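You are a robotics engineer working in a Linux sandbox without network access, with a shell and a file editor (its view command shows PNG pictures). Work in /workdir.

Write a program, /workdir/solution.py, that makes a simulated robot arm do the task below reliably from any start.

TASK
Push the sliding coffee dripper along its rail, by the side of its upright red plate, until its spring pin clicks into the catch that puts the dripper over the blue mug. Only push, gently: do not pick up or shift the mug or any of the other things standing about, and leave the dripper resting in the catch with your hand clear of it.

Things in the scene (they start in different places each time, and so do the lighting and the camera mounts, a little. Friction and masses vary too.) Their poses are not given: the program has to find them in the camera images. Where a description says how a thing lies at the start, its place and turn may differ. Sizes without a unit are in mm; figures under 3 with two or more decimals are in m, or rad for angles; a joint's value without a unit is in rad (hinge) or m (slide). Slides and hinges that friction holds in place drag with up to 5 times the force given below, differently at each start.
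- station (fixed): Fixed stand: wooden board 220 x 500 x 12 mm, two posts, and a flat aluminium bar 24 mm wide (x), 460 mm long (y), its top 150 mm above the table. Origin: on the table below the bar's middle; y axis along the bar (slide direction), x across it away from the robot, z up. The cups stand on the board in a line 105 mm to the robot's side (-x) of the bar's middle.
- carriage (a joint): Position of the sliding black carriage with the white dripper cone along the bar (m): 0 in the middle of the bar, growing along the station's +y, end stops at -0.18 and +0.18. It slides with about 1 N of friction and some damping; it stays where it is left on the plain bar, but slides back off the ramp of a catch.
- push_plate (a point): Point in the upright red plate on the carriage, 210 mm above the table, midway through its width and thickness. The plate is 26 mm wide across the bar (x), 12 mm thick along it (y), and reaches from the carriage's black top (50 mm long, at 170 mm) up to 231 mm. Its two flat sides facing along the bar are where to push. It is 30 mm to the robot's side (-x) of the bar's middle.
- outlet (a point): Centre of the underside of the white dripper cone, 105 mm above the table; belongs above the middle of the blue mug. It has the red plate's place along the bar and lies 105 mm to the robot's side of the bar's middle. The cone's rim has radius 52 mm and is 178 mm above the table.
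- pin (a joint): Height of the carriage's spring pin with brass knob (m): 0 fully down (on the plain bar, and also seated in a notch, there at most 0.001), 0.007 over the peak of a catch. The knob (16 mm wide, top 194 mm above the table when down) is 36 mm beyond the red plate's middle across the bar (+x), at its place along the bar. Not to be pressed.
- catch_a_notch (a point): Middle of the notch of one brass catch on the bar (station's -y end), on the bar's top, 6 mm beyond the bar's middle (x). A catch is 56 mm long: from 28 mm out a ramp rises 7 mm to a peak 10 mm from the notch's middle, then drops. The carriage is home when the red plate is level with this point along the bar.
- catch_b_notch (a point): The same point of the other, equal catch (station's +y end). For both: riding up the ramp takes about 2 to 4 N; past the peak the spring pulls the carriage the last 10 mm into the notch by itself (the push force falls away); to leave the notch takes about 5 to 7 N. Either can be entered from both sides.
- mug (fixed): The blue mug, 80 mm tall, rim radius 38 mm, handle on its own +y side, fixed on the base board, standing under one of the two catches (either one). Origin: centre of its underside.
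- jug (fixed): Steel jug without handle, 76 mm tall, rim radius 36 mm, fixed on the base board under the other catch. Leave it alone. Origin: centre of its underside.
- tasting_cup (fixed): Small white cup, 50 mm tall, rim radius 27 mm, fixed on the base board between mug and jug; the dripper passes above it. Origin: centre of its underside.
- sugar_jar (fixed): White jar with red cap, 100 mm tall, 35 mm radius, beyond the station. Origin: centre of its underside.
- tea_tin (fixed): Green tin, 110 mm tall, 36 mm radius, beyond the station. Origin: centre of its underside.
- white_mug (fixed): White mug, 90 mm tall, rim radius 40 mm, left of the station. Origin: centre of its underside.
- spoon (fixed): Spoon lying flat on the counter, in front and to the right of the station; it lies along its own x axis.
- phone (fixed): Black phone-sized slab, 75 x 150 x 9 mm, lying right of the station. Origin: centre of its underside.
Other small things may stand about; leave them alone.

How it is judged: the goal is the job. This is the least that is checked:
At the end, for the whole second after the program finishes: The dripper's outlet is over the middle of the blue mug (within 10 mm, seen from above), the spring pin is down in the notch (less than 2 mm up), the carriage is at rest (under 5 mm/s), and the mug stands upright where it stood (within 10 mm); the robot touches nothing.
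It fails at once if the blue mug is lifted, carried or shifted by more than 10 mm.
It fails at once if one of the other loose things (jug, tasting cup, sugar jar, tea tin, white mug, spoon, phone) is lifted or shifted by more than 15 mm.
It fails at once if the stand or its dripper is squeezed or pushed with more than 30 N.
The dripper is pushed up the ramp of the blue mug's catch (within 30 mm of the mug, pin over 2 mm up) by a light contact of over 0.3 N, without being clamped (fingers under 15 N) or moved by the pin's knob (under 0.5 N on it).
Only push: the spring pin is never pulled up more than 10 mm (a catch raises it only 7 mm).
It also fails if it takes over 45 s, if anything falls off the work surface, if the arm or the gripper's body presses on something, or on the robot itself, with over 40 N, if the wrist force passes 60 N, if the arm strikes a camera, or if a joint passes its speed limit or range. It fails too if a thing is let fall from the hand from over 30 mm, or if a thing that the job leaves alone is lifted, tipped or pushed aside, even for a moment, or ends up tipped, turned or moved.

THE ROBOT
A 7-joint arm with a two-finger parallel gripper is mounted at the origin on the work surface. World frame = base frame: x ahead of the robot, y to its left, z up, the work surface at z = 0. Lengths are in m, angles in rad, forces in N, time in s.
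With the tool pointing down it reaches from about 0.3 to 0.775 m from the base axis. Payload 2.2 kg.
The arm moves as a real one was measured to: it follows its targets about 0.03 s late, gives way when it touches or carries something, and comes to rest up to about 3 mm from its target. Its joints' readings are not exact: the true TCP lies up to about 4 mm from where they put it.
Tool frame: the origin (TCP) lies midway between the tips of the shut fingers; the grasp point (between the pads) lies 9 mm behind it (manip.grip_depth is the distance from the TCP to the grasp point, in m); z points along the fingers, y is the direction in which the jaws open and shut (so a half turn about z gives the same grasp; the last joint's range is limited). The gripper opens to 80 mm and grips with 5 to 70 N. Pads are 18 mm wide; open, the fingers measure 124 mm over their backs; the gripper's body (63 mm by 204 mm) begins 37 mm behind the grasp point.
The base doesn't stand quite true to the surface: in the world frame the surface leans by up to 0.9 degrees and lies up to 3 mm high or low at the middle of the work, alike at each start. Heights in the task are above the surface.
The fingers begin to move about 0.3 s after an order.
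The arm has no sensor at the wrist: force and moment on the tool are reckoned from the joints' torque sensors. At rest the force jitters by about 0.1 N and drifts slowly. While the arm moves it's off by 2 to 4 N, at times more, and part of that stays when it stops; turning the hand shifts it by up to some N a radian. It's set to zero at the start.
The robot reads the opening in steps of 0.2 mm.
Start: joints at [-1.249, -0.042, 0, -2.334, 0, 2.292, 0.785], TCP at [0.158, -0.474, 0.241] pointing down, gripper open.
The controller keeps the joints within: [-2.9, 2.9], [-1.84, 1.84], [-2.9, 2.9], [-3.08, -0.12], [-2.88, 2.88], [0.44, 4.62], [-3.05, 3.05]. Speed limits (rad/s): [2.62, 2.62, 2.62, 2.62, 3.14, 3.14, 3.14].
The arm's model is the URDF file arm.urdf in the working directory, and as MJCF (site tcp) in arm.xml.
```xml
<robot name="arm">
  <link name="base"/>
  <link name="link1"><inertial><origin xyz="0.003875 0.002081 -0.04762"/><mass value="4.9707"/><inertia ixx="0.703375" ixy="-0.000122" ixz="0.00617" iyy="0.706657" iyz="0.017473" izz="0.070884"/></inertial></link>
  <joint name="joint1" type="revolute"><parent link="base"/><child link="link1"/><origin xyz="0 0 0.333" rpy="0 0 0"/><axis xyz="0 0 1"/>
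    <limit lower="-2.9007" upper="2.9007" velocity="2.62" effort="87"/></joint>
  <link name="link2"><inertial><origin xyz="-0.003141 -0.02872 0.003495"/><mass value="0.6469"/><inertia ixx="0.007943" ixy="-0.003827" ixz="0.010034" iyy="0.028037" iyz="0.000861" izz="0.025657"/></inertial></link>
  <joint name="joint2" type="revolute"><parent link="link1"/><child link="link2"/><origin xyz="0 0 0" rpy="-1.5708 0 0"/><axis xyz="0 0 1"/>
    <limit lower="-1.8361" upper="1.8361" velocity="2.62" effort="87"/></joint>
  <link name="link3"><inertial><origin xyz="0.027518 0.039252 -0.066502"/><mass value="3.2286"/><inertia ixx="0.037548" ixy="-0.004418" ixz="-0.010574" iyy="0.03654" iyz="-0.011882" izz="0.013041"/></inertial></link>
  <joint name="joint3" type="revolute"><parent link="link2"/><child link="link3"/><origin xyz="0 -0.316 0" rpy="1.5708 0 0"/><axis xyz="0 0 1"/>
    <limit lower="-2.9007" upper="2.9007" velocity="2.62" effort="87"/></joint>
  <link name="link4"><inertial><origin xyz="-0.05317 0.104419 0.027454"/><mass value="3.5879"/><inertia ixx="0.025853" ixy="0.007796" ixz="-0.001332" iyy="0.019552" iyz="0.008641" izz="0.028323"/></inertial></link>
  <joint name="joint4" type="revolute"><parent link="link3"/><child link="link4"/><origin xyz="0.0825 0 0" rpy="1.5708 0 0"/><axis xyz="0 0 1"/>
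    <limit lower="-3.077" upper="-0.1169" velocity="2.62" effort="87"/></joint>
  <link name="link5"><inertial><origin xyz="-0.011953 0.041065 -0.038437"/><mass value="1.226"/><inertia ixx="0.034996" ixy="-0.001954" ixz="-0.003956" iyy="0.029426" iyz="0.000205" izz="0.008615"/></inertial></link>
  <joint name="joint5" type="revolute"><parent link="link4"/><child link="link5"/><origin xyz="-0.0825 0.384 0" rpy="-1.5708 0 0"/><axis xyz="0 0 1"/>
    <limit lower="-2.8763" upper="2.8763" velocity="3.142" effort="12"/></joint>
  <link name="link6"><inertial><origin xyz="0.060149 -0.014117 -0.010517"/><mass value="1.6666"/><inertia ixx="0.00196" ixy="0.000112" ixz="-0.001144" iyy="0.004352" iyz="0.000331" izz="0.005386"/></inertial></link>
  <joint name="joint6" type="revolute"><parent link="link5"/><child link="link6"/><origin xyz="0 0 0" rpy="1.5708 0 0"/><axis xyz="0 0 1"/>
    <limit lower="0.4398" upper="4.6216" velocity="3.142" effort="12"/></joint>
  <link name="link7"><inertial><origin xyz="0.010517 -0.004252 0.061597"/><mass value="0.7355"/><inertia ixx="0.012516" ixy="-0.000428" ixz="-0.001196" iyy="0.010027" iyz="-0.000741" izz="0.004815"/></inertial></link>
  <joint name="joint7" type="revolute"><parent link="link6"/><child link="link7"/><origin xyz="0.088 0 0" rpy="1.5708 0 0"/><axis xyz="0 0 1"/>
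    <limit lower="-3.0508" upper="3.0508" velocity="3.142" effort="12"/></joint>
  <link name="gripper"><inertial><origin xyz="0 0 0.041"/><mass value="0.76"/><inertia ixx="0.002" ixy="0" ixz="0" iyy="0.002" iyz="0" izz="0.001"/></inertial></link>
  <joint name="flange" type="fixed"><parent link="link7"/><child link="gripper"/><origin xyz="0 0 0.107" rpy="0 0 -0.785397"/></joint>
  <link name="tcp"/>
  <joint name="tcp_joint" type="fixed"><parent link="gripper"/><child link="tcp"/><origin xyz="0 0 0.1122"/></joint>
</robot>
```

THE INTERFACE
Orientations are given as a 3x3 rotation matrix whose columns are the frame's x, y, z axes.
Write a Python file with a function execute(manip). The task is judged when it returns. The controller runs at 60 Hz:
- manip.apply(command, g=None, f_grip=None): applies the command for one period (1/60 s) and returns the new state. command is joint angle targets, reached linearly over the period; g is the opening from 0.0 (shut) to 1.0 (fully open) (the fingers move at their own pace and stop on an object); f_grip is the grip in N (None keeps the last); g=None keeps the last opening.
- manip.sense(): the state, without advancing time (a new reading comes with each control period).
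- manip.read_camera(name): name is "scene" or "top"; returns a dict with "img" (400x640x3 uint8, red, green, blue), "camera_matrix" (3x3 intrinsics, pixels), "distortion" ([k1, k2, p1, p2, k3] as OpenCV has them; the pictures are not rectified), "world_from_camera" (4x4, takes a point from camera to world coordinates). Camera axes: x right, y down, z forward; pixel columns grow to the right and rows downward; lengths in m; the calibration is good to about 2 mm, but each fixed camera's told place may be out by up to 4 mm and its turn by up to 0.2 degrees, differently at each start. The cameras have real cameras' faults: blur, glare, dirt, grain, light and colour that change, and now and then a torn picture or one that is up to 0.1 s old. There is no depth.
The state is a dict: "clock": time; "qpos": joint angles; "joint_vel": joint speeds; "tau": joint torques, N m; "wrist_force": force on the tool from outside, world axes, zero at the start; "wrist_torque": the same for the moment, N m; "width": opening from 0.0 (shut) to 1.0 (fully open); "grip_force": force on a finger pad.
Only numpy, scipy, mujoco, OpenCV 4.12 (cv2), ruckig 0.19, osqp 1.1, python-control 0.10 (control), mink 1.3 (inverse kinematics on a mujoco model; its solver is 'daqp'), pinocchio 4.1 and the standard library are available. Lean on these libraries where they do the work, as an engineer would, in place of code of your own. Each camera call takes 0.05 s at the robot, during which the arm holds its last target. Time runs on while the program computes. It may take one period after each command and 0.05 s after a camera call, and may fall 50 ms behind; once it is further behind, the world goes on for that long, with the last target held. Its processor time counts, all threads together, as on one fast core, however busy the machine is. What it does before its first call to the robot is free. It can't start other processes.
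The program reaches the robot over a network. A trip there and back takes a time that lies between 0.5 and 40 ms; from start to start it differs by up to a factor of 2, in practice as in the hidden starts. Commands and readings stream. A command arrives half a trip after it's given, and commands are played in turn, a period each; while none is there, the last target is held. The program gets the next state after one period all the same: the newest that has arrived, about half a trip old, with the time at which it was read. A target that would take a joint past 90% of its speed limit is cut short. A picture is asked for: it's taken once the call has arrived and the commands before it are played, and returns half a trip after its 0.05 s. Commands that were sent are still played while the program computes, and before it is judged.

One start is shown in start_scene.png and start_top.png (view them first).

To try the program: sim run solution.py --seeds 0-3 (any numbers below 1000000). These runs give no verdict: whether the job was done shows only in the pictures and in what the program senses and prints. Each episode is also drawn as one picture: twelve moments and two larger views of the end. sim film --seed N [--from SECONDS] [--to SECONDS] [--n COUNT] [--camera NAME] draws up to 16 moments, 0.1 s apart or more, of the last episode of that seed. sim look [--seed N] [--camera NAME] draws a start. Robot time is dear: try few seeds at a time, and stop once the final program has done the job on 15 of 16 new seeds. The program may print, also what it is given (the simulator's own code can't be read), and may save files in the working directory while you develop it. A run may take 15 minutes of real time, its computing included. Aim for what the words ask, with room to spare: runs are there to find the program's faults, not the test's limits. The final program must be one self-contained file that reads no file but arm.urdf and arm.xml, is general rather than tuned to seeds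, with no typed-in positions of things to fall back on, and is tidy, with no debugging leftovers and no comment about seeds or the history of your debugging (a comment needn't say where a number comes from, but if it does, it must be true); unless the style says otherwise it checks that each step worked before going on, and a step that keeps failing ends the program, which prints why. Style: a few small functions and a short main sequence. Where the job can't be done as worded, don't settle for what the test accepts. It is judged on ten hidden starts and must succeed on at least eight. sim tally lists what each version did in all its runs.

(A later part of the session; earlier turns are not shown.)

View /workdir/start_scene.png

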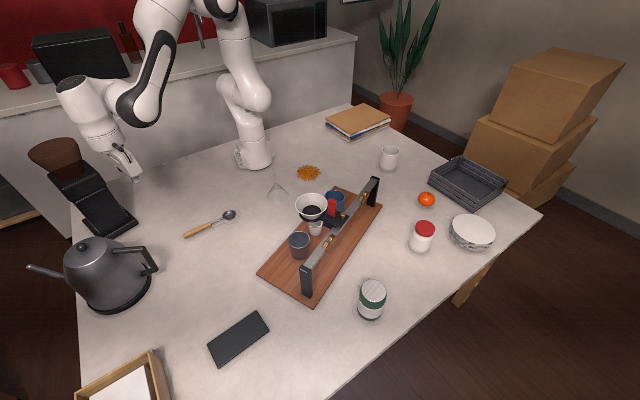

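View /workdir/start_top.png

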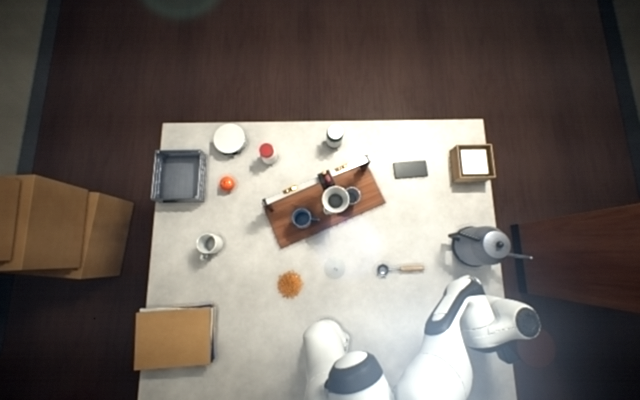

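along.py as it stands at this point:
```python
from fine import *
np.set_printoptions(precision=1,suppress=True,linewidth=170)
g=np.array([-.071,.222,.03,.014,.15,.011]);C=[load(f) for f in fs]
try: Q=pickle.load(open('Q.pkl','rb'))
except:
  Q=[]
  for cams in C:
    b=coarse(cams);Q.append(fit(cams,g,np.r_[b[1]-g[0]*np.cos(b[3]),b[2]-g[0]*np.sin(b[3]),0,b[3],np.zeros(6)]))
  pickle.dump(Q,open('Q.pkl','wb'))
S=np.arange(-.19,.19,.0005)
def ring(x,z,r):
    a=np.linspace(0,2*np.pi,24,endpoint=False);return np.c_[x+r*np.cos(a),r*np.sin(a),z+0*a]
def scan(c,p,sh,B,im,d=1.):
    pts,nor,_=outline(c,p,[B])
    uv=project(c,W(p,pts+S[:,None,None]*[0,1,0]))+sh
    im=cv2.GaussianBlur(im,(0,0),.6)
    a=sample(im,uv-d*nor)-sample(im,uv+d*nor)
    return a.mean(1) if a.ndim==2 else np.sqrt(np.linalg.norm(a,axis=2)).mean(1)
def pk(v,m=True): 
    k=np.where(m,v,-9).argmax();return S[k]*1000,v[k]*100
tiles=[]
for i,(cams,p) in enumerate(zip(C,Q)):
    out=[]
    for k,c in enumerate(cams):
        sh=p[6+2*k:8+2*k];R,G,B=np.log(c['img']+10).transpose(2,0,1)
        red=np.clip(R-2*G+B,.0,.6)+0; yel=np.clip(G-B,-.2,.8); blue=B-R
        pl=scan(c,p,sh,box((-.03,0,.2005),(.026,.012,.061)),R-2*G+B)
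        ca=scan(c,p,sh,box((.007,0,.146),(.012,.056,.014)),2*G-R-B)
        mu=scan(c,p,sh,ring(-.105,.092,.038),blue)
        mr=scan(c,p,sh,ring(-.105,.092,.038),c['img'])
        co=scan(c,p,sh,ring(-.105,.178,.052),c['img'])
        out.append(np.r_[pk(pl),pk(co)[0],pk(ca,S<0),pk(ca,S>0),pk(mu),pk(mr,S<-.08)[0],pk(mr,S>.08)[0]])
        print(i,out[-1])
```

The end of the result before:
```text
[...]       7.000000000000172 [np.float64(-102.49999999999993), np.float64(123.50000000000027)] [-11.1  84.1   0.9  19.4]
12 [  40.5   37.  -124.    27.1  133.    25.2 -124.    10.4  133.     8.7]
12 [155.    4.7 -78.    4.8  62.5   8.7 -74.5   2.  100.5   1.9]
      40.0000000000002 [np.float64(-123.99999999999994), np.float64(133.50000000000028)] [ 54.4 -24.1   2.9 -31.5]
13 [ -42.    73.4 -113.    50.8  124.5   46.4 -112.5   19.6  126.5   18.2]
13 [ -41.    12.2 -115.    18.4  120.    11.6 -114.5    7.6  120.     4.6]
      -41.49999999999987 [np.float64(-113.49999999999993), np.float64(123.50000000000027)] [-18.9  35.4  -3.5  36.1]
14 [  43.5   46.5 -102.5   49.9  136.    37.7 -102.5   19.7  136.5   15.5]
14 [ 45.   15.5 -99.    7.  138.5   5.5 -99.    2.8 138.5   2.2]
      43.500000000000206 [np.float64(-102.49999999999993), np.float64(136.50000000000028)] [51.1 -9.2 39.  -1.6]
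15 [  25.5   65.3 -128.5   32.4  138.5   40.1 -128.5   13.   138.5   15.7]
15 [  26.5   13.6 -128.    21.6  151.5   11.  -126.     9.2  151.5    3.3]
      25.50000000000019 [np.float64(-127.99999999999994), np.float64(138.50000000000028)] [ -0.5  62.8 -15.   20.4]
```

```bash
cd /workdir; python3 - <<'E'
s=open('along.py').read()
s=s[:s.index('tiles=[]')]+'''
rows=[]
for i,(cams,p) in enumerate(zip(C,Q)):
    c=cams[0]
    Y,Z=np.meshgrid(np.arange(-.2,.2,.00025),np.arange(.162,.134,-.00025))
    im=sample(c['img'],project(c,W(p,np.dstack([Y*0+.013,Y,Z])))+p[6:8]).astype(np.uint8)
    im[:,::40][-6:]=255;im[:,::200][-14:]=255; im[[48,88],::4]=255
    rows.append(im)
cv2.imwrite('v.png',np.vstack(rows)[...,::-1])
'''
open('along3.py','w').write(s)
E
python3 along3.py
```

View /workdir/v.png

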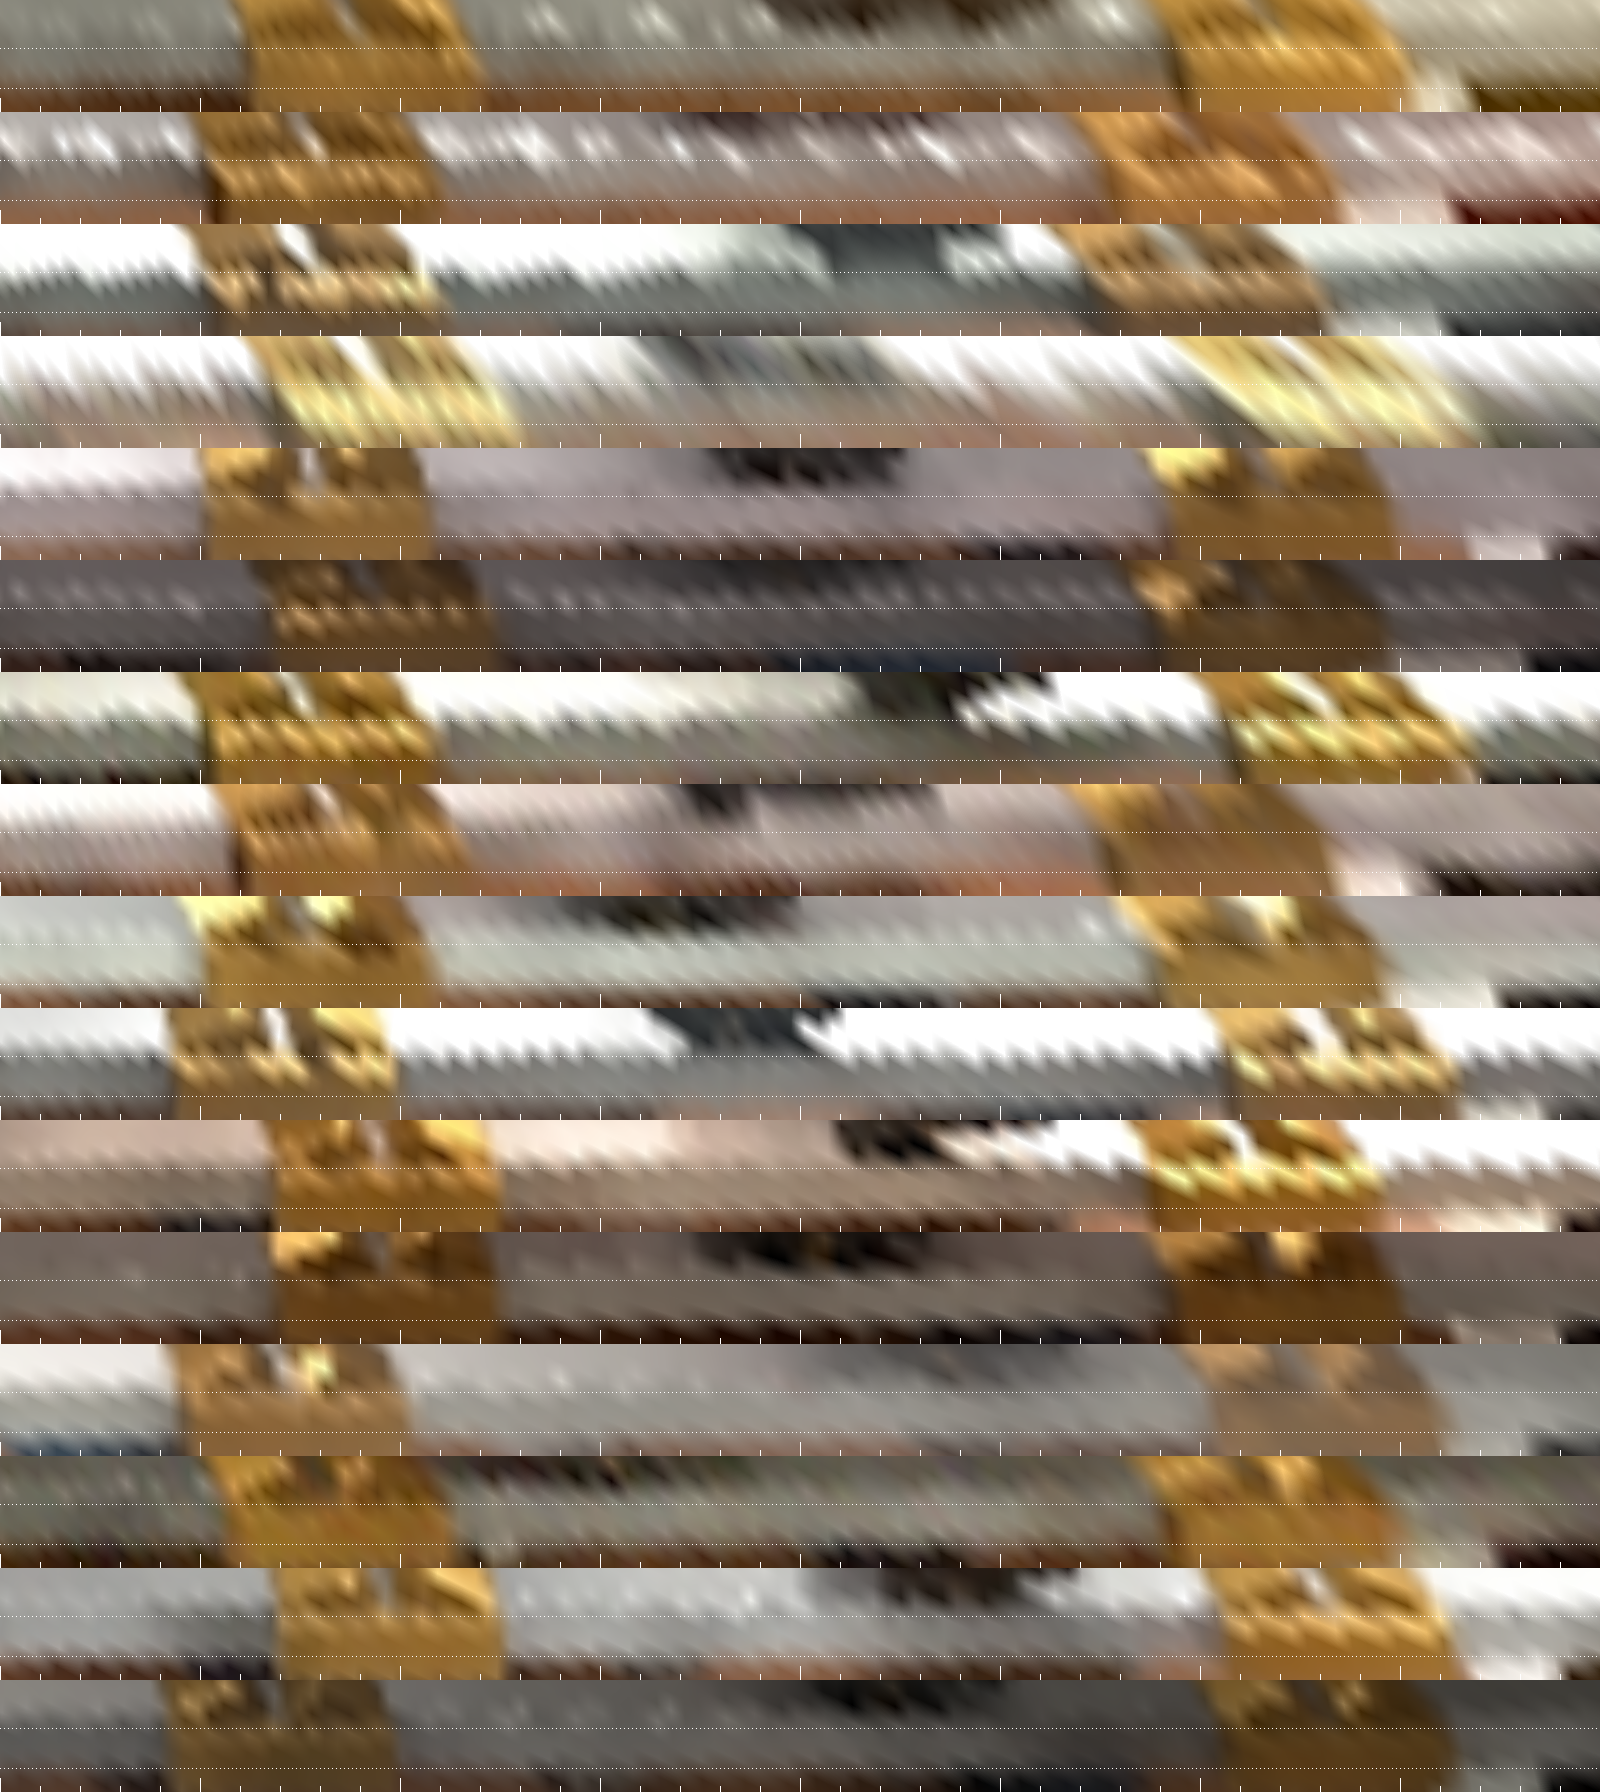

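```bash
cd /workdir; cat > solution.py <<'E'
"""Push the coffee dripper along its rail until it clicks into the catch over the blue mug."""
import itertools

import cv2
import mink
import mujoco
import numpy as np
from ruckig import InputParameter, Ruckig, Trajectory
from scipy.ndimage import gaussian_filter1d, map_coordinates, uniform_filter1d
from scipy.optimize import minimize
from scipy.spatial.transform import Rotation

DT = 1 / 60

# The station in its own frame (m): x across the bar, y along it, z up.
BOARD_X = -0.071
BOXES = [((BOARD_X, 0, 0.006), (0.22, 0.5, 0.012)),     # centre and size of the board,
         ((0, 0, 0.1445), (0.024, 0.46, 0.011)),        # the bar
         ((0, -0.222, 0.081), (0.03, 0.014, 0.138)),    # and the two posts
         ((0, 0.222, 0.081), (0.03, 0.014, 0.138))]
PLATE_X, CUPS_X = -0.03, -0.105
ALONG = np.arange(-0.2, 0.2, 0.001)

PUSH_Z, HOVER_Z = 0.214, 0.33       # fingertip heights: beside the plate, and clear of everything
REACH = 0.015                       # from the TCP to the middle of the plate while they touch


class Failure(Exception):
    """A step did not work."""


# ---------------------------------------------------------------- seeing

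def take_views(manip):
    """One picture per camera: the median of several, against grain and torn frames."""
    views = []
    for name in ("scene", "top"):
        shots = [manip.read_camera(name) for _ in range(5)]
        image = np.median([shot["img"] for shot in shots], axis=0).astype(np.float32)
        views.append({**shots[0], "img": image})
    return views


def project(view, points):
    """Pixels of world points."""
    pose, matrix, (k1, k2, *_) = view["world_from_camera"], view["camera_matrix"], view["distortion"]
    local = (points - pose[:3, 3]) @ pose[:3, :3]
    xy = local[..., :2] / local[..., 2:]
    r2 = (xy ** 2).sum(-1, keepdims=True)
    return xy * (1 + k1 * r2 + k2 * r2 ** 2) * np.diag(matrix)[:2] + matrix[:2, 2]


def sample(image, pixels):
    """Red, green and blue (first axis) at fractional pixels."""
    where = [pixels[..., 1], pixels[..., 0]]
    return np.array([map_coordinates(image[..., c], where, order=1, mode="nearest") for c in range(3)])


def axes(station):
    """Orientation of a station: x, y, z, yaw, pitch, roll, then a pixel offset per camera."""
    return Rotation.from_euler("ZYX", station[3:6]).as_matrix()


def to_world(station, points):
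    return np.asarray(points) @ axes(station).T + station[:3]


def to_pixels(views, index, station, points):
    return project(views[index], to_world(station, points)) + station[6:].reshape(2, 2)[index]


def find_board(views):
    """Rough station pose, from the best match of a board-sized patch of wood colour."""
    cell = 0.005
    x, y = np.mgrid[0.1:1.0:cell, -0.6:0.6:cell]
    wood = 0
    for view in views:
        red, _, blue = np.log(sample(view["img"], project(view, np.dstack([x, y, 0 * x + 0.012]))) + 8)
        counter = np.median((red - blue)[(abs(x - 0.5) < 0.25) & (abs(y) < 0.4)])
        wood = wood + np.clip((red - blue - counter) / 0.3, 0, 1)
    u, v = np.mgrid[-60:61, -60:61] * cell
    matches = []
    for yaw in np.radians(np.arange(-60, 61, 2)):
        c, s = np.cos(yaw), np.sin(yaw)
        gap = np.maximum(abs(c * u + s * v) - 0.11, abs(c * v - s * u) - 0.25)
        inside, outside = (gap < 0) & (gap > -0.04), (gap > 0) & (gap < 0.025)
        score = cv2.filter2D(wood, -1, inside / inside.sum() - outside / outside.sum())
        k = score.argmax()
        matches.append((score.flat[k], x.flat[k] - c * BOARD_X, y.flat[k] - s * BOARD_X, 0, yaw))
    score, *pose = max(matches)
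    if score < 0.4:
        raise Failure("the station's board is not in the pictures")
    return np.r_[pose, np.zeros(6)]


def outline(views, index, station):
    """Station points on the silhouettes of its boxes in one view, with their normals in the picture."""
    points, normals = [], []
    for centre, size in BOXES:
        corners = centre + np.array(list(itertools.product((-0.5, 0.5), repeat=3))) * size
        pixels = to_pixels(views, index, station, corners)
        hull = cv2.convexHull(pixels.astype(np.float32), returnPoints=False).ravel()
        for i, j in zip(hull, np.roll(hull, 1)):
            du, dv = pixels[j] - pixels[i]
            length = np.hypot(du, dv)
            for t in np.arange(0.75, length, 1.5) / length:
                points.append(corners[i] + t * (corners[j] - corners[i]))
                normals.append((dv / length, -du / length))
    return np.array(points), np.array(normals)


def fit_station(views, station):
    """Refine the station until its outlines lie on the edges in both pictures."""
    scale = np.array([0.003] * 3 + [0.015] * 3 + [1.0] * 4)
    near_zero = np.array([0, 0, 1, 0, 1, 1, 1, 1, 1, 1])

    def cost(x, edges, blur):
        total = 5 * near_zero @ x ** 2
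        for index, (image, points, normals) in enumerate(edges):
            pixels = to_pixels(views, index, x * scale, points)
            step = sample(image, pixels + blur * normals) - sample(image, pixels - blur * normals)
            total -= np.sqrt(np.linalg.norm(step, axis=0) + 10).sum()
        return total

    for blur in (2.0, 1.0, 0.7):
        edges = [(cv2.GaussianBlur(view["img"], (0, 0), blur), *outline(views, index, station))
                 for index, view in enumerate(views)]
        station = scale * minimize(cost, station / scale, (edges, blur), "L-BFGS-B",
                                   options={"eps": 0.02, "maxiter": 25, "maxfun": 400}).x
    return station


def colour_along(views, station, lines, weights):
    """A weighted sum of brightness-free red, green and blue along lines (x, z) parallel to the bar."""
    points = np.array([np.c_[0 * ALONG + x, ALONG, 0 * ALONG + z] for x, z in lines])
    total = 0
    for index, view in enumerate(views):
        rgb = sample(view["img"], to_pixels(views, index, station, points))
        total = total + np.tensordot(weights, rgb / (rgb.mean(0) + 20), 1).mean(0)
    return gaussian_filter1d(total - np.median(total), 1.5)


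def middle_of_bump(profile, length, allowed, name):
    """Where along the bar a thing of about this length stands out of a colour profile."""
    mean = np.where(allowed, uniform_filter1d(profile, round(length * 1000)), -np.inf)
    if mean.max() < 0.12:
        raise Failure(f"the {name} is not in the pictures")
    near = abs(ALONG - ALONG[mean.argmax()]) < length / 2 + 0.015
    return np.average(ALONG, weights=near * np.clip(profile / mean.max() - 0.35, 0, 0.3))


def find_plate(views, station):
    lines = [(PLATE_X, z) for z in np.linspace(0.195, 0.222, 7)]
    return middle_of_bump(colour_along(views, station, lines, (1, -2, 1)), 0.02, abs(ALONG) < 0.185, "red plate")


def find_notch(views, station):
    """Place along the bar of the notch whose cup is the blue one."""
    brass = colour_along(views, station, [(x, 0.151) for x in (0.004, 0.007, 0.01)], (0, 1, -1))
    notches = [middle_of_bump(brass, 0.056, side * ALONG > 0.06, "catch") for side in (-1, 1)]
    blue = colour_along(views, station, [(CUPS_X + dx, 0.09) for dx in (-0.02, 0, 0.02)], (-1, 0, 1))
    cups = [blue[abs(ALONG - notch) < 0.03].mean() for notch in notches]
    if abs(cups[0] - cups[1]) < 0.05:
        raise Failure("the blue mug cannot be told from the jug")
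    return notches[np.argmax(cups)]


# ---------------------------------------------------------------- moving

class Arm:
    """Streams joint targets to the robot, fingers lightly shut."""

    def __init__(self, manip):
        self.manip = manip
        self.model = mink.Configuration(mujoco.MjModel.from_xml_path("arm.xml"))
        self.task = mink.FrameTask("tcp", "site", position_cost=1.0, orientation_cost=0.3)
        self.state = manip.sense()
        self.target = np.array(self.state["qpos"])

    def tcp(self, joints):
        self.model.update(joints)
        return self.model.get_transform_frame_to_world("tcp", "site")

    def solve(self, position, rotation, joints, steps=2):
        self.model.update(joints)
        self.task.set_target(mink.SE3.from_rotation_and_translation(rotation, position))
        for _ in range(steps):
            self.model.integrate_inplace(mink.solve_ik(self.model, [self.task], 1.0, "daqp", damping=1e-6), 1.0)
        if np.linalg.norm(self.task.compute_error(self.model)) > 0.002:
            raise Failure("the arm cannot reach the plate")
        return self.model.q

    def send(self, joints):
        self.target = joints
        self.state = self.manip.apply(joints, g=0.0, f_grip=5.0)

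    def wait(self, seconds):
        for _ in range(round(seconds / DT)):
            self.send(self.target)

    def swing(self, joints):
        for q in smooth_path(self.target, joints, 1.2, 2.5):
            self.send(q)

    def line(self, goal, speed):
        """Move the TCP straight to goal, yielding after each period."""
        start = self.tcp(self.target)
        way = goal - start.translation()
        length = np.linalg.norm(way)
        for distance in smooth_path([0.0], [length], speed, 0.4):
            self.send(self.solve(start.translation() + way * distance / length, start.rotation(), self.target))
            yield


def smooth_path(start, goal, speed, acceleration):
    """A jerk-limited move from rest to rest, one point per control period."""
    n = len(start)
    request, path = InputParameter(n), Trajectory(n)
    request.current_position, request.target_position = list(start), list(goal)
    request.max_velocity, request.max_acceleration = [speed] * n, [acceleration] * n
    request.max_jerk = [8 * acceleration] * n
    Ruckig(n).calculate(request, path)
    return [np.array(path.at_time(min(t, path.duration))[0]) for t in np.arange(DT, path.duration + DT, DT)]
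E
cat > t_vis.py <<'E'
import solution as S, dev, numpy as np, time,sys
np.set_printoptions(precision=3,suppress=True,linewidth=170)
for i,f in enumerate(dev.fs):
    v=dev.load(f);t=time.time();st=S.fit_station(v,S.find_board(v));t=time.time()-t
    out=[]
    for sel in ((0,1),(0,),(1,)):
        vv=[dict(c,img=c['img'] if k in sel else c['img']*0+200) for k,c in enumerate(v)]
        for fn in (S.find_plate,S.find_notch):
            try: out.append(fn(vv,st)*1000)
            except S.Failure: out.append(np.nan)
    n=S.find_notch(v,st)
    brass = S.colour_along(v, st, [(x, 0.151) for x in (0.004, 0.007, 0.01)], (0, 1, -1))
    no = [S.middle_of_bump(brass, 0.056, side * S.ALONG > 0.06, "catch") for side in (-1, 1)]
    blue = S.colour_along(v, st, [(S.CUPS_X + dx, 0.09) for dx in (-0.02, 0, 0.02)], (-1, 0, 1))
    print(i,round(t,2),st[:4],np.round(out,1),np.round(no,4),np.array([blue[abs(S.ALONG - k) < 0.03].mean() for k in no]))
E
python3 t_vis.py
```

```text
0 0.7 [ 0.682  0.005 -0.004  0.086] [  37.5 -109.7   37.3 -109.5   37.3    nan] [-0.11   0.122] [ 1.45  -0.039]
1 0.71 [ 0.613  0.025 -0.002  0.186] [   7.1 -120.6    8.9 -120.5    4.8    nan] [-0.121  0.102] [ 0.517 -0.01 ]
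2 0.76 [ 0.588  0.056 -0.003  0.178] [  18.9   99.8   20.  -121.6   18.2    nan] [-0.121  0.1  ] [0.24  0.294]
3 0.68 [0.623 0.117 0.    0.371] [ -13.1 -105.3  -12.4 -105.7    nan    nan] [-0.105  0.131] [0.68  0.011]
4 0.65 [ 0.623  0.001 -0.003 -0.169] [ -0.3 118.6  -0.9 118.8   1.8 117.7] [-0.121  0.119] [0.276 0.905]
5 0.61 [ 0.509  0.121 -0.003 -0.058] [  1.8 115.4   2.  114.2   2.1 117.3] [-0.105  0.115] [0.082 0.947]
6 0.56 [ 0.578  0.146 -0.006  0.031] [  34.3 -122.1   34.1 -122.4   34.4    nan] [-0.122  0.135] [ 1.419 -0.228]
7 0.68 [ 0.608  0.067 -0.004  0.201] [   1.7 -113.4    1.6 -113.8    2.2 -112.1] [-0.113  0.103] [ 1.587 -0.108]
8 0.63 [ 0.598  0.105 -0.005 -0.006] [-29.7 115.1 -29.7 114.9 -26.6 115.5] [-0.122  0.115] [0.384 1.332]
9 0.64 [ 0.593 -0.028 -0.001 -0.093] [-17.1 133.2 -14.9 133.1 -18.4 133.6] [-0.129  0.133] [0.343 1.029]
10 0.64 [ 0.557  0.016 -0.007 -0.13 ] [  36.8 -103.5   37.4 -103.4   36.5    nan] [-0.103  0.115] [1.265 0.039]
11 0.76 [ 0.548  0.083 -0.004 -0.26 ] [  6.1 120.7   6.  120.    nan   nan] [-0.104  0.121] [0.086 0.927]
12 0.68 [ 0.571  0.152 -0.007 -0.135] [  39.5 -127.4   40.2 -127.5   38.2    nan] [-0.127  0.129] [ 1.14  -0.013]
13 0.67 [ 0.526  0.081 -0.003  0.087] [-42.5 119.7 -42.7 120.1 -41.1   nan] [-0.116  0.12 ] [0.29  1.096]
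14 0.63 [ 0.591 -0.015 -0.002 -0.167] [  42.8 -102.3   42.9 -102.5   44.1    nan] [-0.102  0.134] [1.172 0.204]
15 0.63 [ 0.602  0.039 -0.004 -0.184] [ 25.5 133.6  25.1 133.   26.9   nan] [-0.13   0.134] [0.306 1.141]
```

```bash
cd /workdir; cat > t_mug.py <<'E'
import solution as S, dev, numpy as np, time,sys,cv2,pickle
np.set_printoptions(precision=2,suppress=True,linewidth=170)
truth='-++-++--++-+-+-+'
Q=pickle.load(open('Q.pkl','rb'));tiles=[]
for i,f in enumerate(dev.fs):
    v=dev.load(f);st=S.fit_station(v,S.find_board(v))
    brass = S.colour_along(v, st, [(x, 0.151) for x in (0.004, 0.007, 0.01)], (0, 1, -1))
    no = [S.middle_of_bump(brass, 0.056, side * S.ALONG > 0.06, "catch") for side in (-1, 1)]
    u,w=np.mgrid[-.04:.0401:.002,-.04:.0401:.002];m=np.hypot(u,w)<.038
    out=[];row=[]
    for k in (0,1):
        o=[]
        for n in no:
            P=np.dstack([S.CUPS_X-u,n-w,0*u+.09])
            rgb=S.sample(v[k]['img'],S.to_pixels(v,k,st,P));row.append(rgb.transpose(1,2,0))
            r,g,b=rgb[:,m]
            o.append([np.percentile((b-r)/(b+r+30),q) for q in (75,90,97)]+[np.percentile((2*b-r-g)/(2*b+r+g+60),90)])
        out.append((np.array(o[1])-o[0])*(1 if truth[i]=='+' else -1))
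    tiles.append(np.hstack(row))
    print(i,truth[i],*out,sum(out),(st[:3]-Q[i][:3])*1000)
cv2.imwrite('v.png',cv2.resize(np.hstack([np.vstack(tiles[:8]),np.vstack(tiles[8:16])])[...,::-1].astype(np.uint8),None,fx=4,fy=4))
E
python3 t_mug.py
```

View /workdir/v.png

```text
0 - [0.24 0.2  0.21 0.17] [0.44 0.48 0.51 0.34] [0.69 0.68 0.72 0.51] [-0.57  0.16  0.06]
1 + [-0.06 -0.02  0.08  0.05] [0.06 0.06 0.07 0.07] [-0.    0.04  0.15  0.11] [ 0.15 -0.41  0.67]
2 + [-0.06 -0.03  0.01 -0.01] [0.11 0.15 0.19 0.12] [0.05 0.12 0.2  0.1 ] [ 0.1   0.1  -1.16]
3 - [0.16 0.15 0.16 0.11] [0.14 0.19 0.24 0.14] [0.3  0.34 0.39 0.26] [ 0.34 -0.27 -1.15]
4 + [0.12 0.14 0.16 0.11] [0.22 0.3  0.39 0.24] [0.35 0.44 0.55 0.34] [-0.14  0.02 -0.  ]
5 + [0.26 0.26 0.27 0.19] [0.31 0.36 0.45 0.28] [0.57 0.63 0.72 0.47] [ 0.71 -0.22  1.07]
6 - [0.52 0.54 0.54 0.36] [0.22 0.25 0.27 0.18] [0.74 0.79 0.81 0.53] [ 0.15  0.22 -0.92]
7 - [0.38 0.38 0.38 0.27] [0.37 0.46 0.5  0.33] [0.75 0.84 0.88 0.6 ] [-0.07 -0.1  -1.27]
8 + [0.33 0.33 0.34 0.22] [0.21 0.31 0.4  0.23] [0.54 0.64 0.74 0.45] [-0.58 -0.09  0.2 ]
9 + [0.08 0.08 0.09 0.06] [0.31 0.42 0.49 0.31] [0.39 0.5  0.58 0.37] [ 0.11 -0.42  0.29]
10 - [0.39 0.4  0.41 0.3 ] [0.19 0.23 0.25 0.16] [0.58 0.63 0.66 0.47] [-0.45  0.34 -0.52]
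11 + [0.39 0.4  0.41 0.28] [0.1  0.11 0.12 0.08] [0.49 0.51 0.53 0.36] [0.07 0.04 0.27]
12 - [0.28 0.27 0.28 0.2 ] [0.3  0.35 0.43 0.26] [0.58 0.62 0.71 0.46] [-0.5  -0.07  0.26]
13 + [0.26 0.27 0.27 0.19] [0.2  0.24 0.29 0.15] [0.47 0.51 0.56 0.34] [-0.27  0.22 -0.33]
14 - [0.28 0.29 0.3  0.26] [0.23 0.25 0.29 0.2 ] [0.51 0.54 0.59 0.46] [-0.58  0.26 -0.5 ]
15 + [0.29 0.29 0.3  0.21] [0.2  0.26 0.34 0.19] [0.48 0.56 0.63 0.4 ] [-0.04  0.43  0.07]
```

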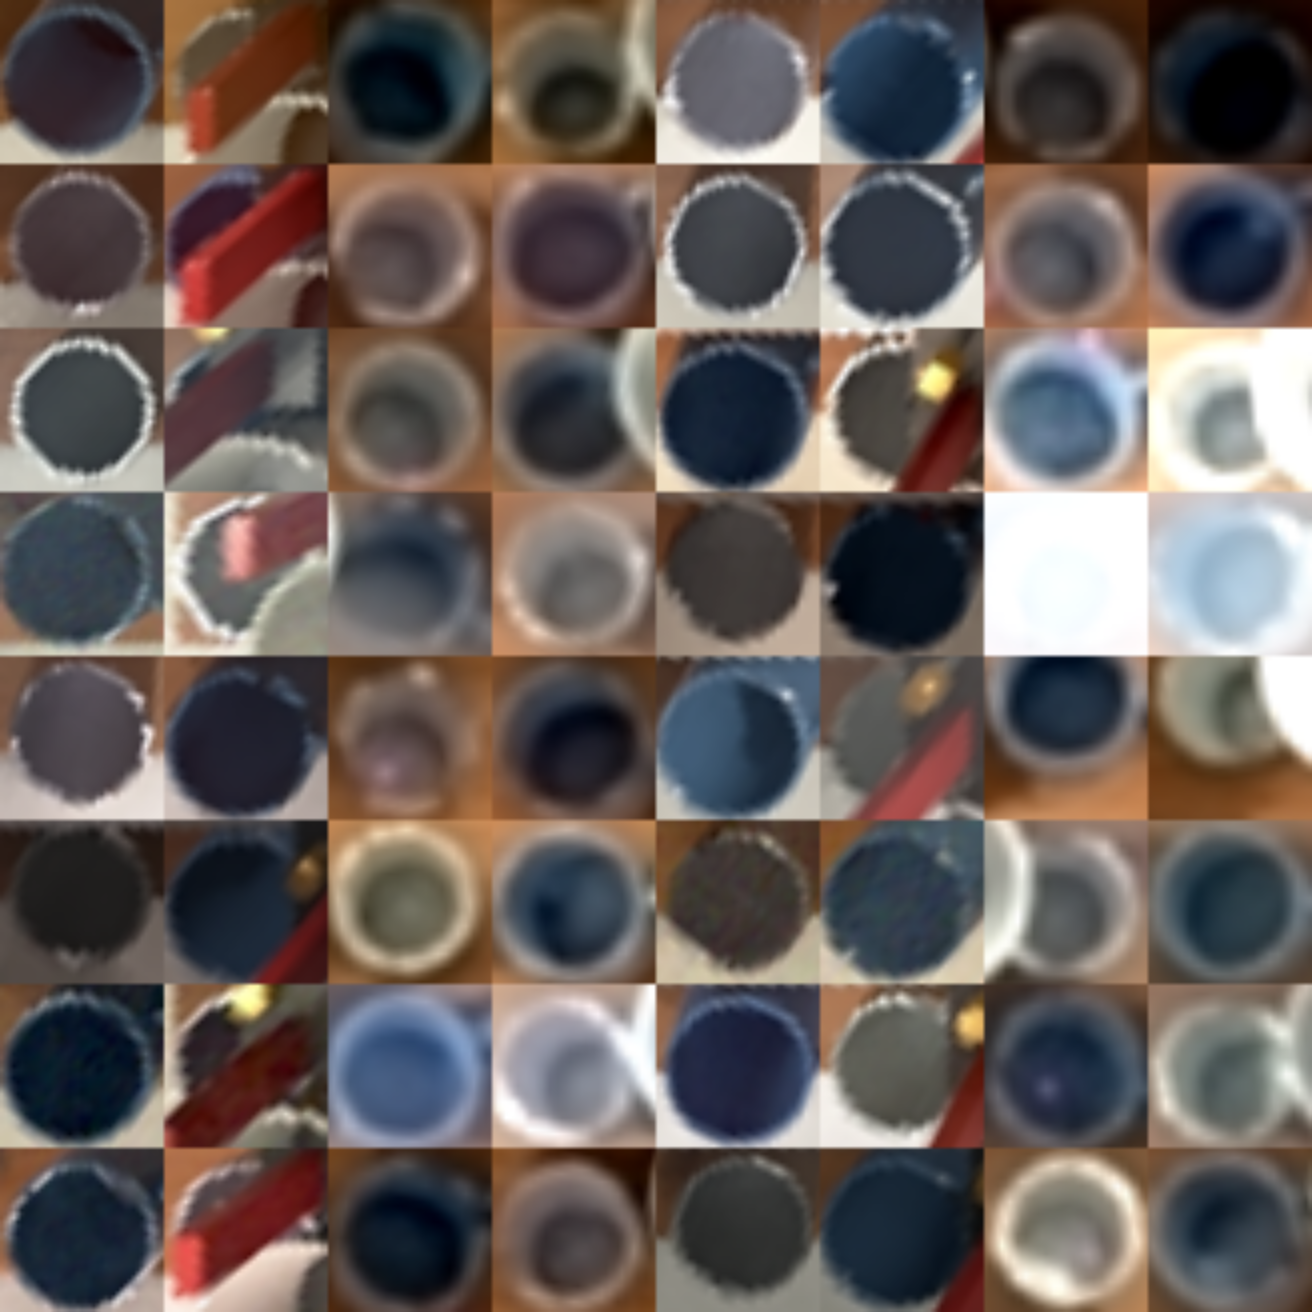

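```bash
cd /workdir; cat > t_ov.py <<'E'
import solution as S, dev, numpy as np, sys,cv2
def draw(v,k,st,z=5):
    u,w=S.to_pixels(v,k,st,np.array([-.07,0,.08])).astype(int)
    im=cv2.resize(v[k]['img'][w-60:w+60,u-90:u+90,::-1].astype(np.uint8),None,fx=z,fy=z,interpolation=cv2.INTER_CUBIC)
    for uv in S.to_pixels(v,k,st,S.outline(v,k,st)[0]):
        cv2.circle(im,tuple(np.round((uv-[u-90,w-60]+.5)*z-.5).astype(int)),1,(0,255,0),-1)
    return im
if __name__=='__main__':
  rows=[]
  for i in map(int,sys.argv[1:]):
    v=dev.load(dev.fs[i]);st=S.fit_station(v,S.find_board(v));print(st.round(4))
    rows.append(np.hstack([draw(v,k,st) for k in (0,1)]))
  cv2.imwrite('v.png',np.vstack(rows))
E
python3 t_ov.py 12 10
```

View /workdir/v.png

```text
[ 0.5706  0.1521 -0.0075 -0.1346  0.0039 -0.0062  1.3003  1.9181 -1.2692
  3.5463]
[ 0.5571  0.0164 -0.0068 -0.1301 -0.0053 -0.009  -0.6317 -1.6562  0.2952
 -1.229 ]
```

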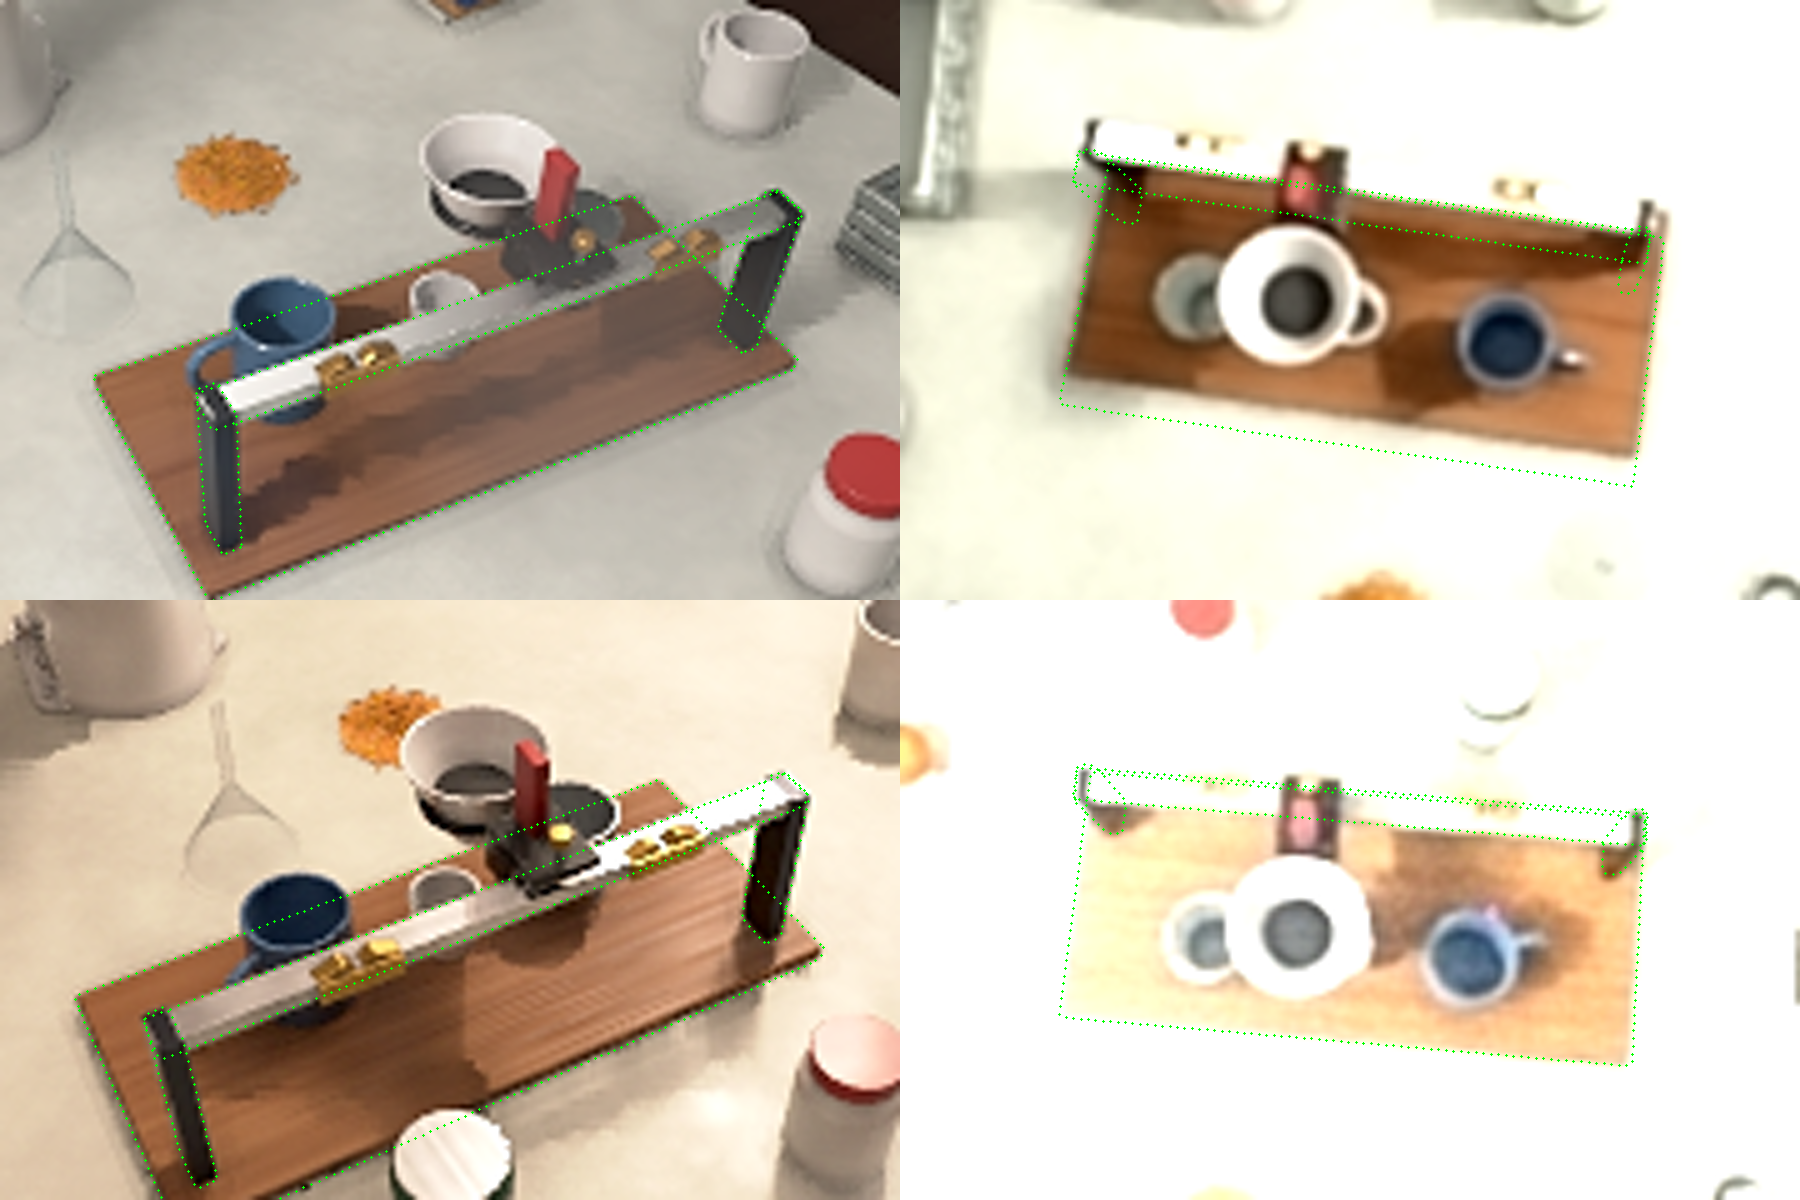

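```bash
cd /workdir; python3 - <<'E'
s=open('solution.py').read()
s=s.replace('''BOXES = [((BOARD_X, 0, 0.006), (0.22, 0.5, 0.012)),     # centre and size of the board,
         ((0, 0, 0.1445), (0.024, 0.46, 0.011)),        # the bar
''','''BOXES = [((0, 0, 0.1445), (0.024, 0.46, 0.011)),        # centre and size of the bar,
         ((BOARD_X, 0, 0.006), (0.22, 0.5, 0.012)),     # the board
''')
a=s.index('def outline');b=s.index('def colour_along')
s=s[:a]+'''def outline(views, index, station):
    """Station points on its boxes' silhouettes in one view, unless the bar hides them, and their normals."""
    points, normals, bar = [], [], None
    for centre, size in BOXES:
        corners = centre + np.array(list(itertools.product((-0.5, 0.5), repeat=3))) * size
        pixels = to_pixels(views, index, station, corners).astype(np.float32)
        hull = cv2.convexHull(pixels, returnPoints=False).ravel()
        for i, j in zip(hull, np.roll(hull, 1)):
            edge = pixels[j] - pixels[i]
            length = np.hypot(*edge)
            for t in np.arange(0.75, length, 1.5) / length:
                if bar is None or cv2.pointPolygonTest(bar, (pixels[i] + t * edge).tolist(), True) < -2:
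                    points.append(corners[i] + t * (corners[j] - corners[i]))
                    normals.append((edge[1] / length, -edge[0] / length))
        bar = pixels[hull] if bar is None else bar
    return np.array(points), np.array(normals)


def fit_station(views, station):
    """Refine the station, coarse to fine, until its outlines lie on the edges in both pictures."""
    scale = np.array([0.003] * 3 + [0.015] * 3 + [1.0] * 4)
    near_zero = np.array([0, 0, 1, 0, 1, 1, 1, 1, 1, 1])

    def cost(x, edges, blur, stiffness):
        total = stiffness * near_zero @ x ** 2
        for index, (image, points, normals) in enumerate(edges):
            pixels = to_pixels(views, index, x * scale, points)
            step = sample(image, pixels + blur * normals) - sample(image, pixels - blur * normals)
            total -= np.sqrt(np.linalg.norm(step, axis=0) + 10).sum()
        return total

    for blur, stiffness in ((2.0, 100), (1.0, 20), (0.7, 5)):
        edges = [(cv2.GaussianBlur(view["img"], (0, 0), blur), *outline(views, index, station))
                 for index, view in enumerate(views)]
        start = station / scale
        station = scale * minimize(cost, start, (edges, blur, stiffness), "L-BFGS-B",
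                                   bounds=np.c_[start - 2 * blur, start + 2 * blur],
                                   options={"eps": 0.02, "maxfun": 400}).x
    return station


'''+s[b:]
a=s.index('def find_notch');b=s.index('# ---------------------------------------------------------------- moving')
s=s[:a]+'''def blueness(views, station, place):
    """How blue the bluest part of the cup at this place is; the carriage may hide most of it."""
    dx, dy = np.mgrid[-0.038:0.039:0.002, -0.038:0.039:0.002]
    mouth = np.dstack([CUPS_X + dx, place + dy, 0 * dx + 0.09])[np.hypot(dx, dy) < 0.038]
    colours = [sample(view["img"], to_pixels(views, index, station, mouth)) for index, view in enumerate(views)]
    return sum(np.percentile((blue - red) / (blue + red + 30), 97) for red, _, blue in colours)


def find_notch(views, station):
    """Place along the bar of the notch over the blue mug."""
    brass = colour_along(views, station, [(x, 0.151) for x in (0.004, 0.007, 0.01)], (0, 1, -1))
    notches = [middle_of_bump(brass, 0.056, side * ALONG > 0.06, "catch") for side in (-1, 1)]
    cups = [blueness(views, station, notch) for notch in notches]
    if abs(cups[0] - cups[1]) < 0.03:
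        raise Failure("the blue mug cannot be told from the jug")
    return notches[np.argmax(cups)]


'''+s[b:]
open('solution.py','w').write(s)
E
cat > t_vis.py <<'E'
import solution as S, dev, numpy as np, time,sys
np.set_printoptions(precision=3,suppress=True,linewidth=170)
rng=np.random.default_rng(0)
for i,f in enumerate(dev.fs):
    if i<int(sys.argv[1]): continue
    v=dev.load(f);t=time.time();b=S.find_board(v);st=S.fit_station(v,b);t=time.time()-t
    d=[]
    for k in range(4):
        b2=b.copy();b2[[0,1,3]]+=rng.uniform(-1,1,3)*[.006,.006,.025];s2=S.fit_station(v,b2);d.append(np.abs(s2-st)[:3].max()*1000)
    print(i,round(t,2),st[:6],st[6:].round(1),(st-b)[[0,1,3]],np.round([S.find_plate(v,st)*1000,S.find_notch(v,st)*1000],1),np.round(d,1))
E
python3 t_vis.py 0
```

```text
0 0.68 [ 0.683  0.005 -0.004  0.087  0.01  -0.007] [-0.2  0.   0.2 -1.4] [-0.003  0.005  0.017] [  37.2 -110.1] [0.3 0.1 0.1 0.1]
1 0.59 [ 0.613  0.026 -0.002  0.186  0.011 -0.01 ] [ 0.1  0.6  0.4 -0.5] [-0.002  0.004  0.011] [  6.8 102.1] [0.2 0.5 0.1 0.2]
2 0.62 [ 0.588  0.056 -0.002  0.18   0.    -0.008] [-0.4  0.9 -1.2  0.6] [-0.002  0.003  0.006] [18.4 99.5] [0.1 0.1 0.  0.3]
3 0.58 [ 0.623  0.117  0.002  0.371  0.003 -0.01 ] [-0.4 -0.5 -0.3 -0.8] [ 0.003  0.001 -0.013] [ -14.1 -106.3] [0.4 0.2 0.  0.2]
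4 0.67 [ 0.623  0.001 -0.003 -0.168  0.006 -0.005] [ 0.1 -0.3  0.2  0.1] [0.003 0.003 0.007] [ -0.8 118.4] [0.2 0.2 0.1 0.1]
5 0.55 [ 0.509  0.122 -0.004 -0.059  0.01  -0.011] [ 0.6 -0.3  0.4  0.1] [-0.002  0.002  0.011] [  1.6 115.3] [0.3 0.2 0.1 0.1]
6 0.65 [ 0.578  0.147 -0.005  0.029  0.    -0.009] [-0.2 -0.5  0.  -0.3] [-0.003  0.007  0.029] [  34.3 -122.1] [0.4 0.2 0.4 0.5]
7 0.71 [ 0.609  0.068 -0.001  0.202  0.005 -0.011] [0.3 0.3 0.2 0.5] [ 0.     0.003 -0.008] [   0.8 -114.6] [0.2 0.3 0.3 0.4]
8 0.63 [ 0.598  0.106 -0.006 -0.007  0.008 -0.007] [0.1 0.8 0.2 0. ] [-0.003  0.006 -0.007] [-29.7 115.6] [0.4 0.3 0.2 0.1]
9 0.59 [ 0.592 -0.028 -0.001 -0.093 -0.    -0.005] [0.4 0.1 0.4 0.4] [0.002 0.004 0.011] [-17.2 133.3] [0.3 0.2 0.2 0.2]
10 0.64 [ 0.557  0.016 -0.005 -0.13  -0.003 -0.008] [-0.6 -1.4  0.4 -1.1] [-0.003  0.006  0.01 ] [  36.7 -103.4] [0.4 1.2 0.4 0.3]
11 0.6 [ 0.548  0.084 -0.004 -0.26   0.011 -0.013] [0.1 0.2 0.1 0. ] [-0.006  0.008  0.019] [  6.4 121.1] [0.4 0.9 1.1 0.4]
12 0.67 [ 0.579  0.152 -0.006 -0.134  0.009 -0.012] [-0.2  0.7 -0.4 -0.1] [-0.007  0.007  0.005] [  37.3 -127.3] [1.  0.4 0.2 0.2]
13 0.61 [ 0.526  0.081 -0.003  0.087  0.016 -0.002] [-0.1  0.3 -0.1  0.1] [ 0.001 -0.001 -0.018] [-42.9 119.6] [0.5 0.4 0.5 0.1]
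14 0.61 [ 0.592 -0.015 -0.003 -0.169  0.007 -0.01 ] [-0.3  0.  -0.1 -0.9] [-0.003  0.002  0.006] [  43.1 -101.8] [0.2 0.4 0.5 0.3]
15 0.69 [ 0.602  0.039 -0.004 -0.184  0.012 -0.005] [-0.1  0.4 -0.3 -0.1] [-0.003  0.002 -0.009] [ 25.2 133.5] [0.4 0.3 0.5 0.4]
```

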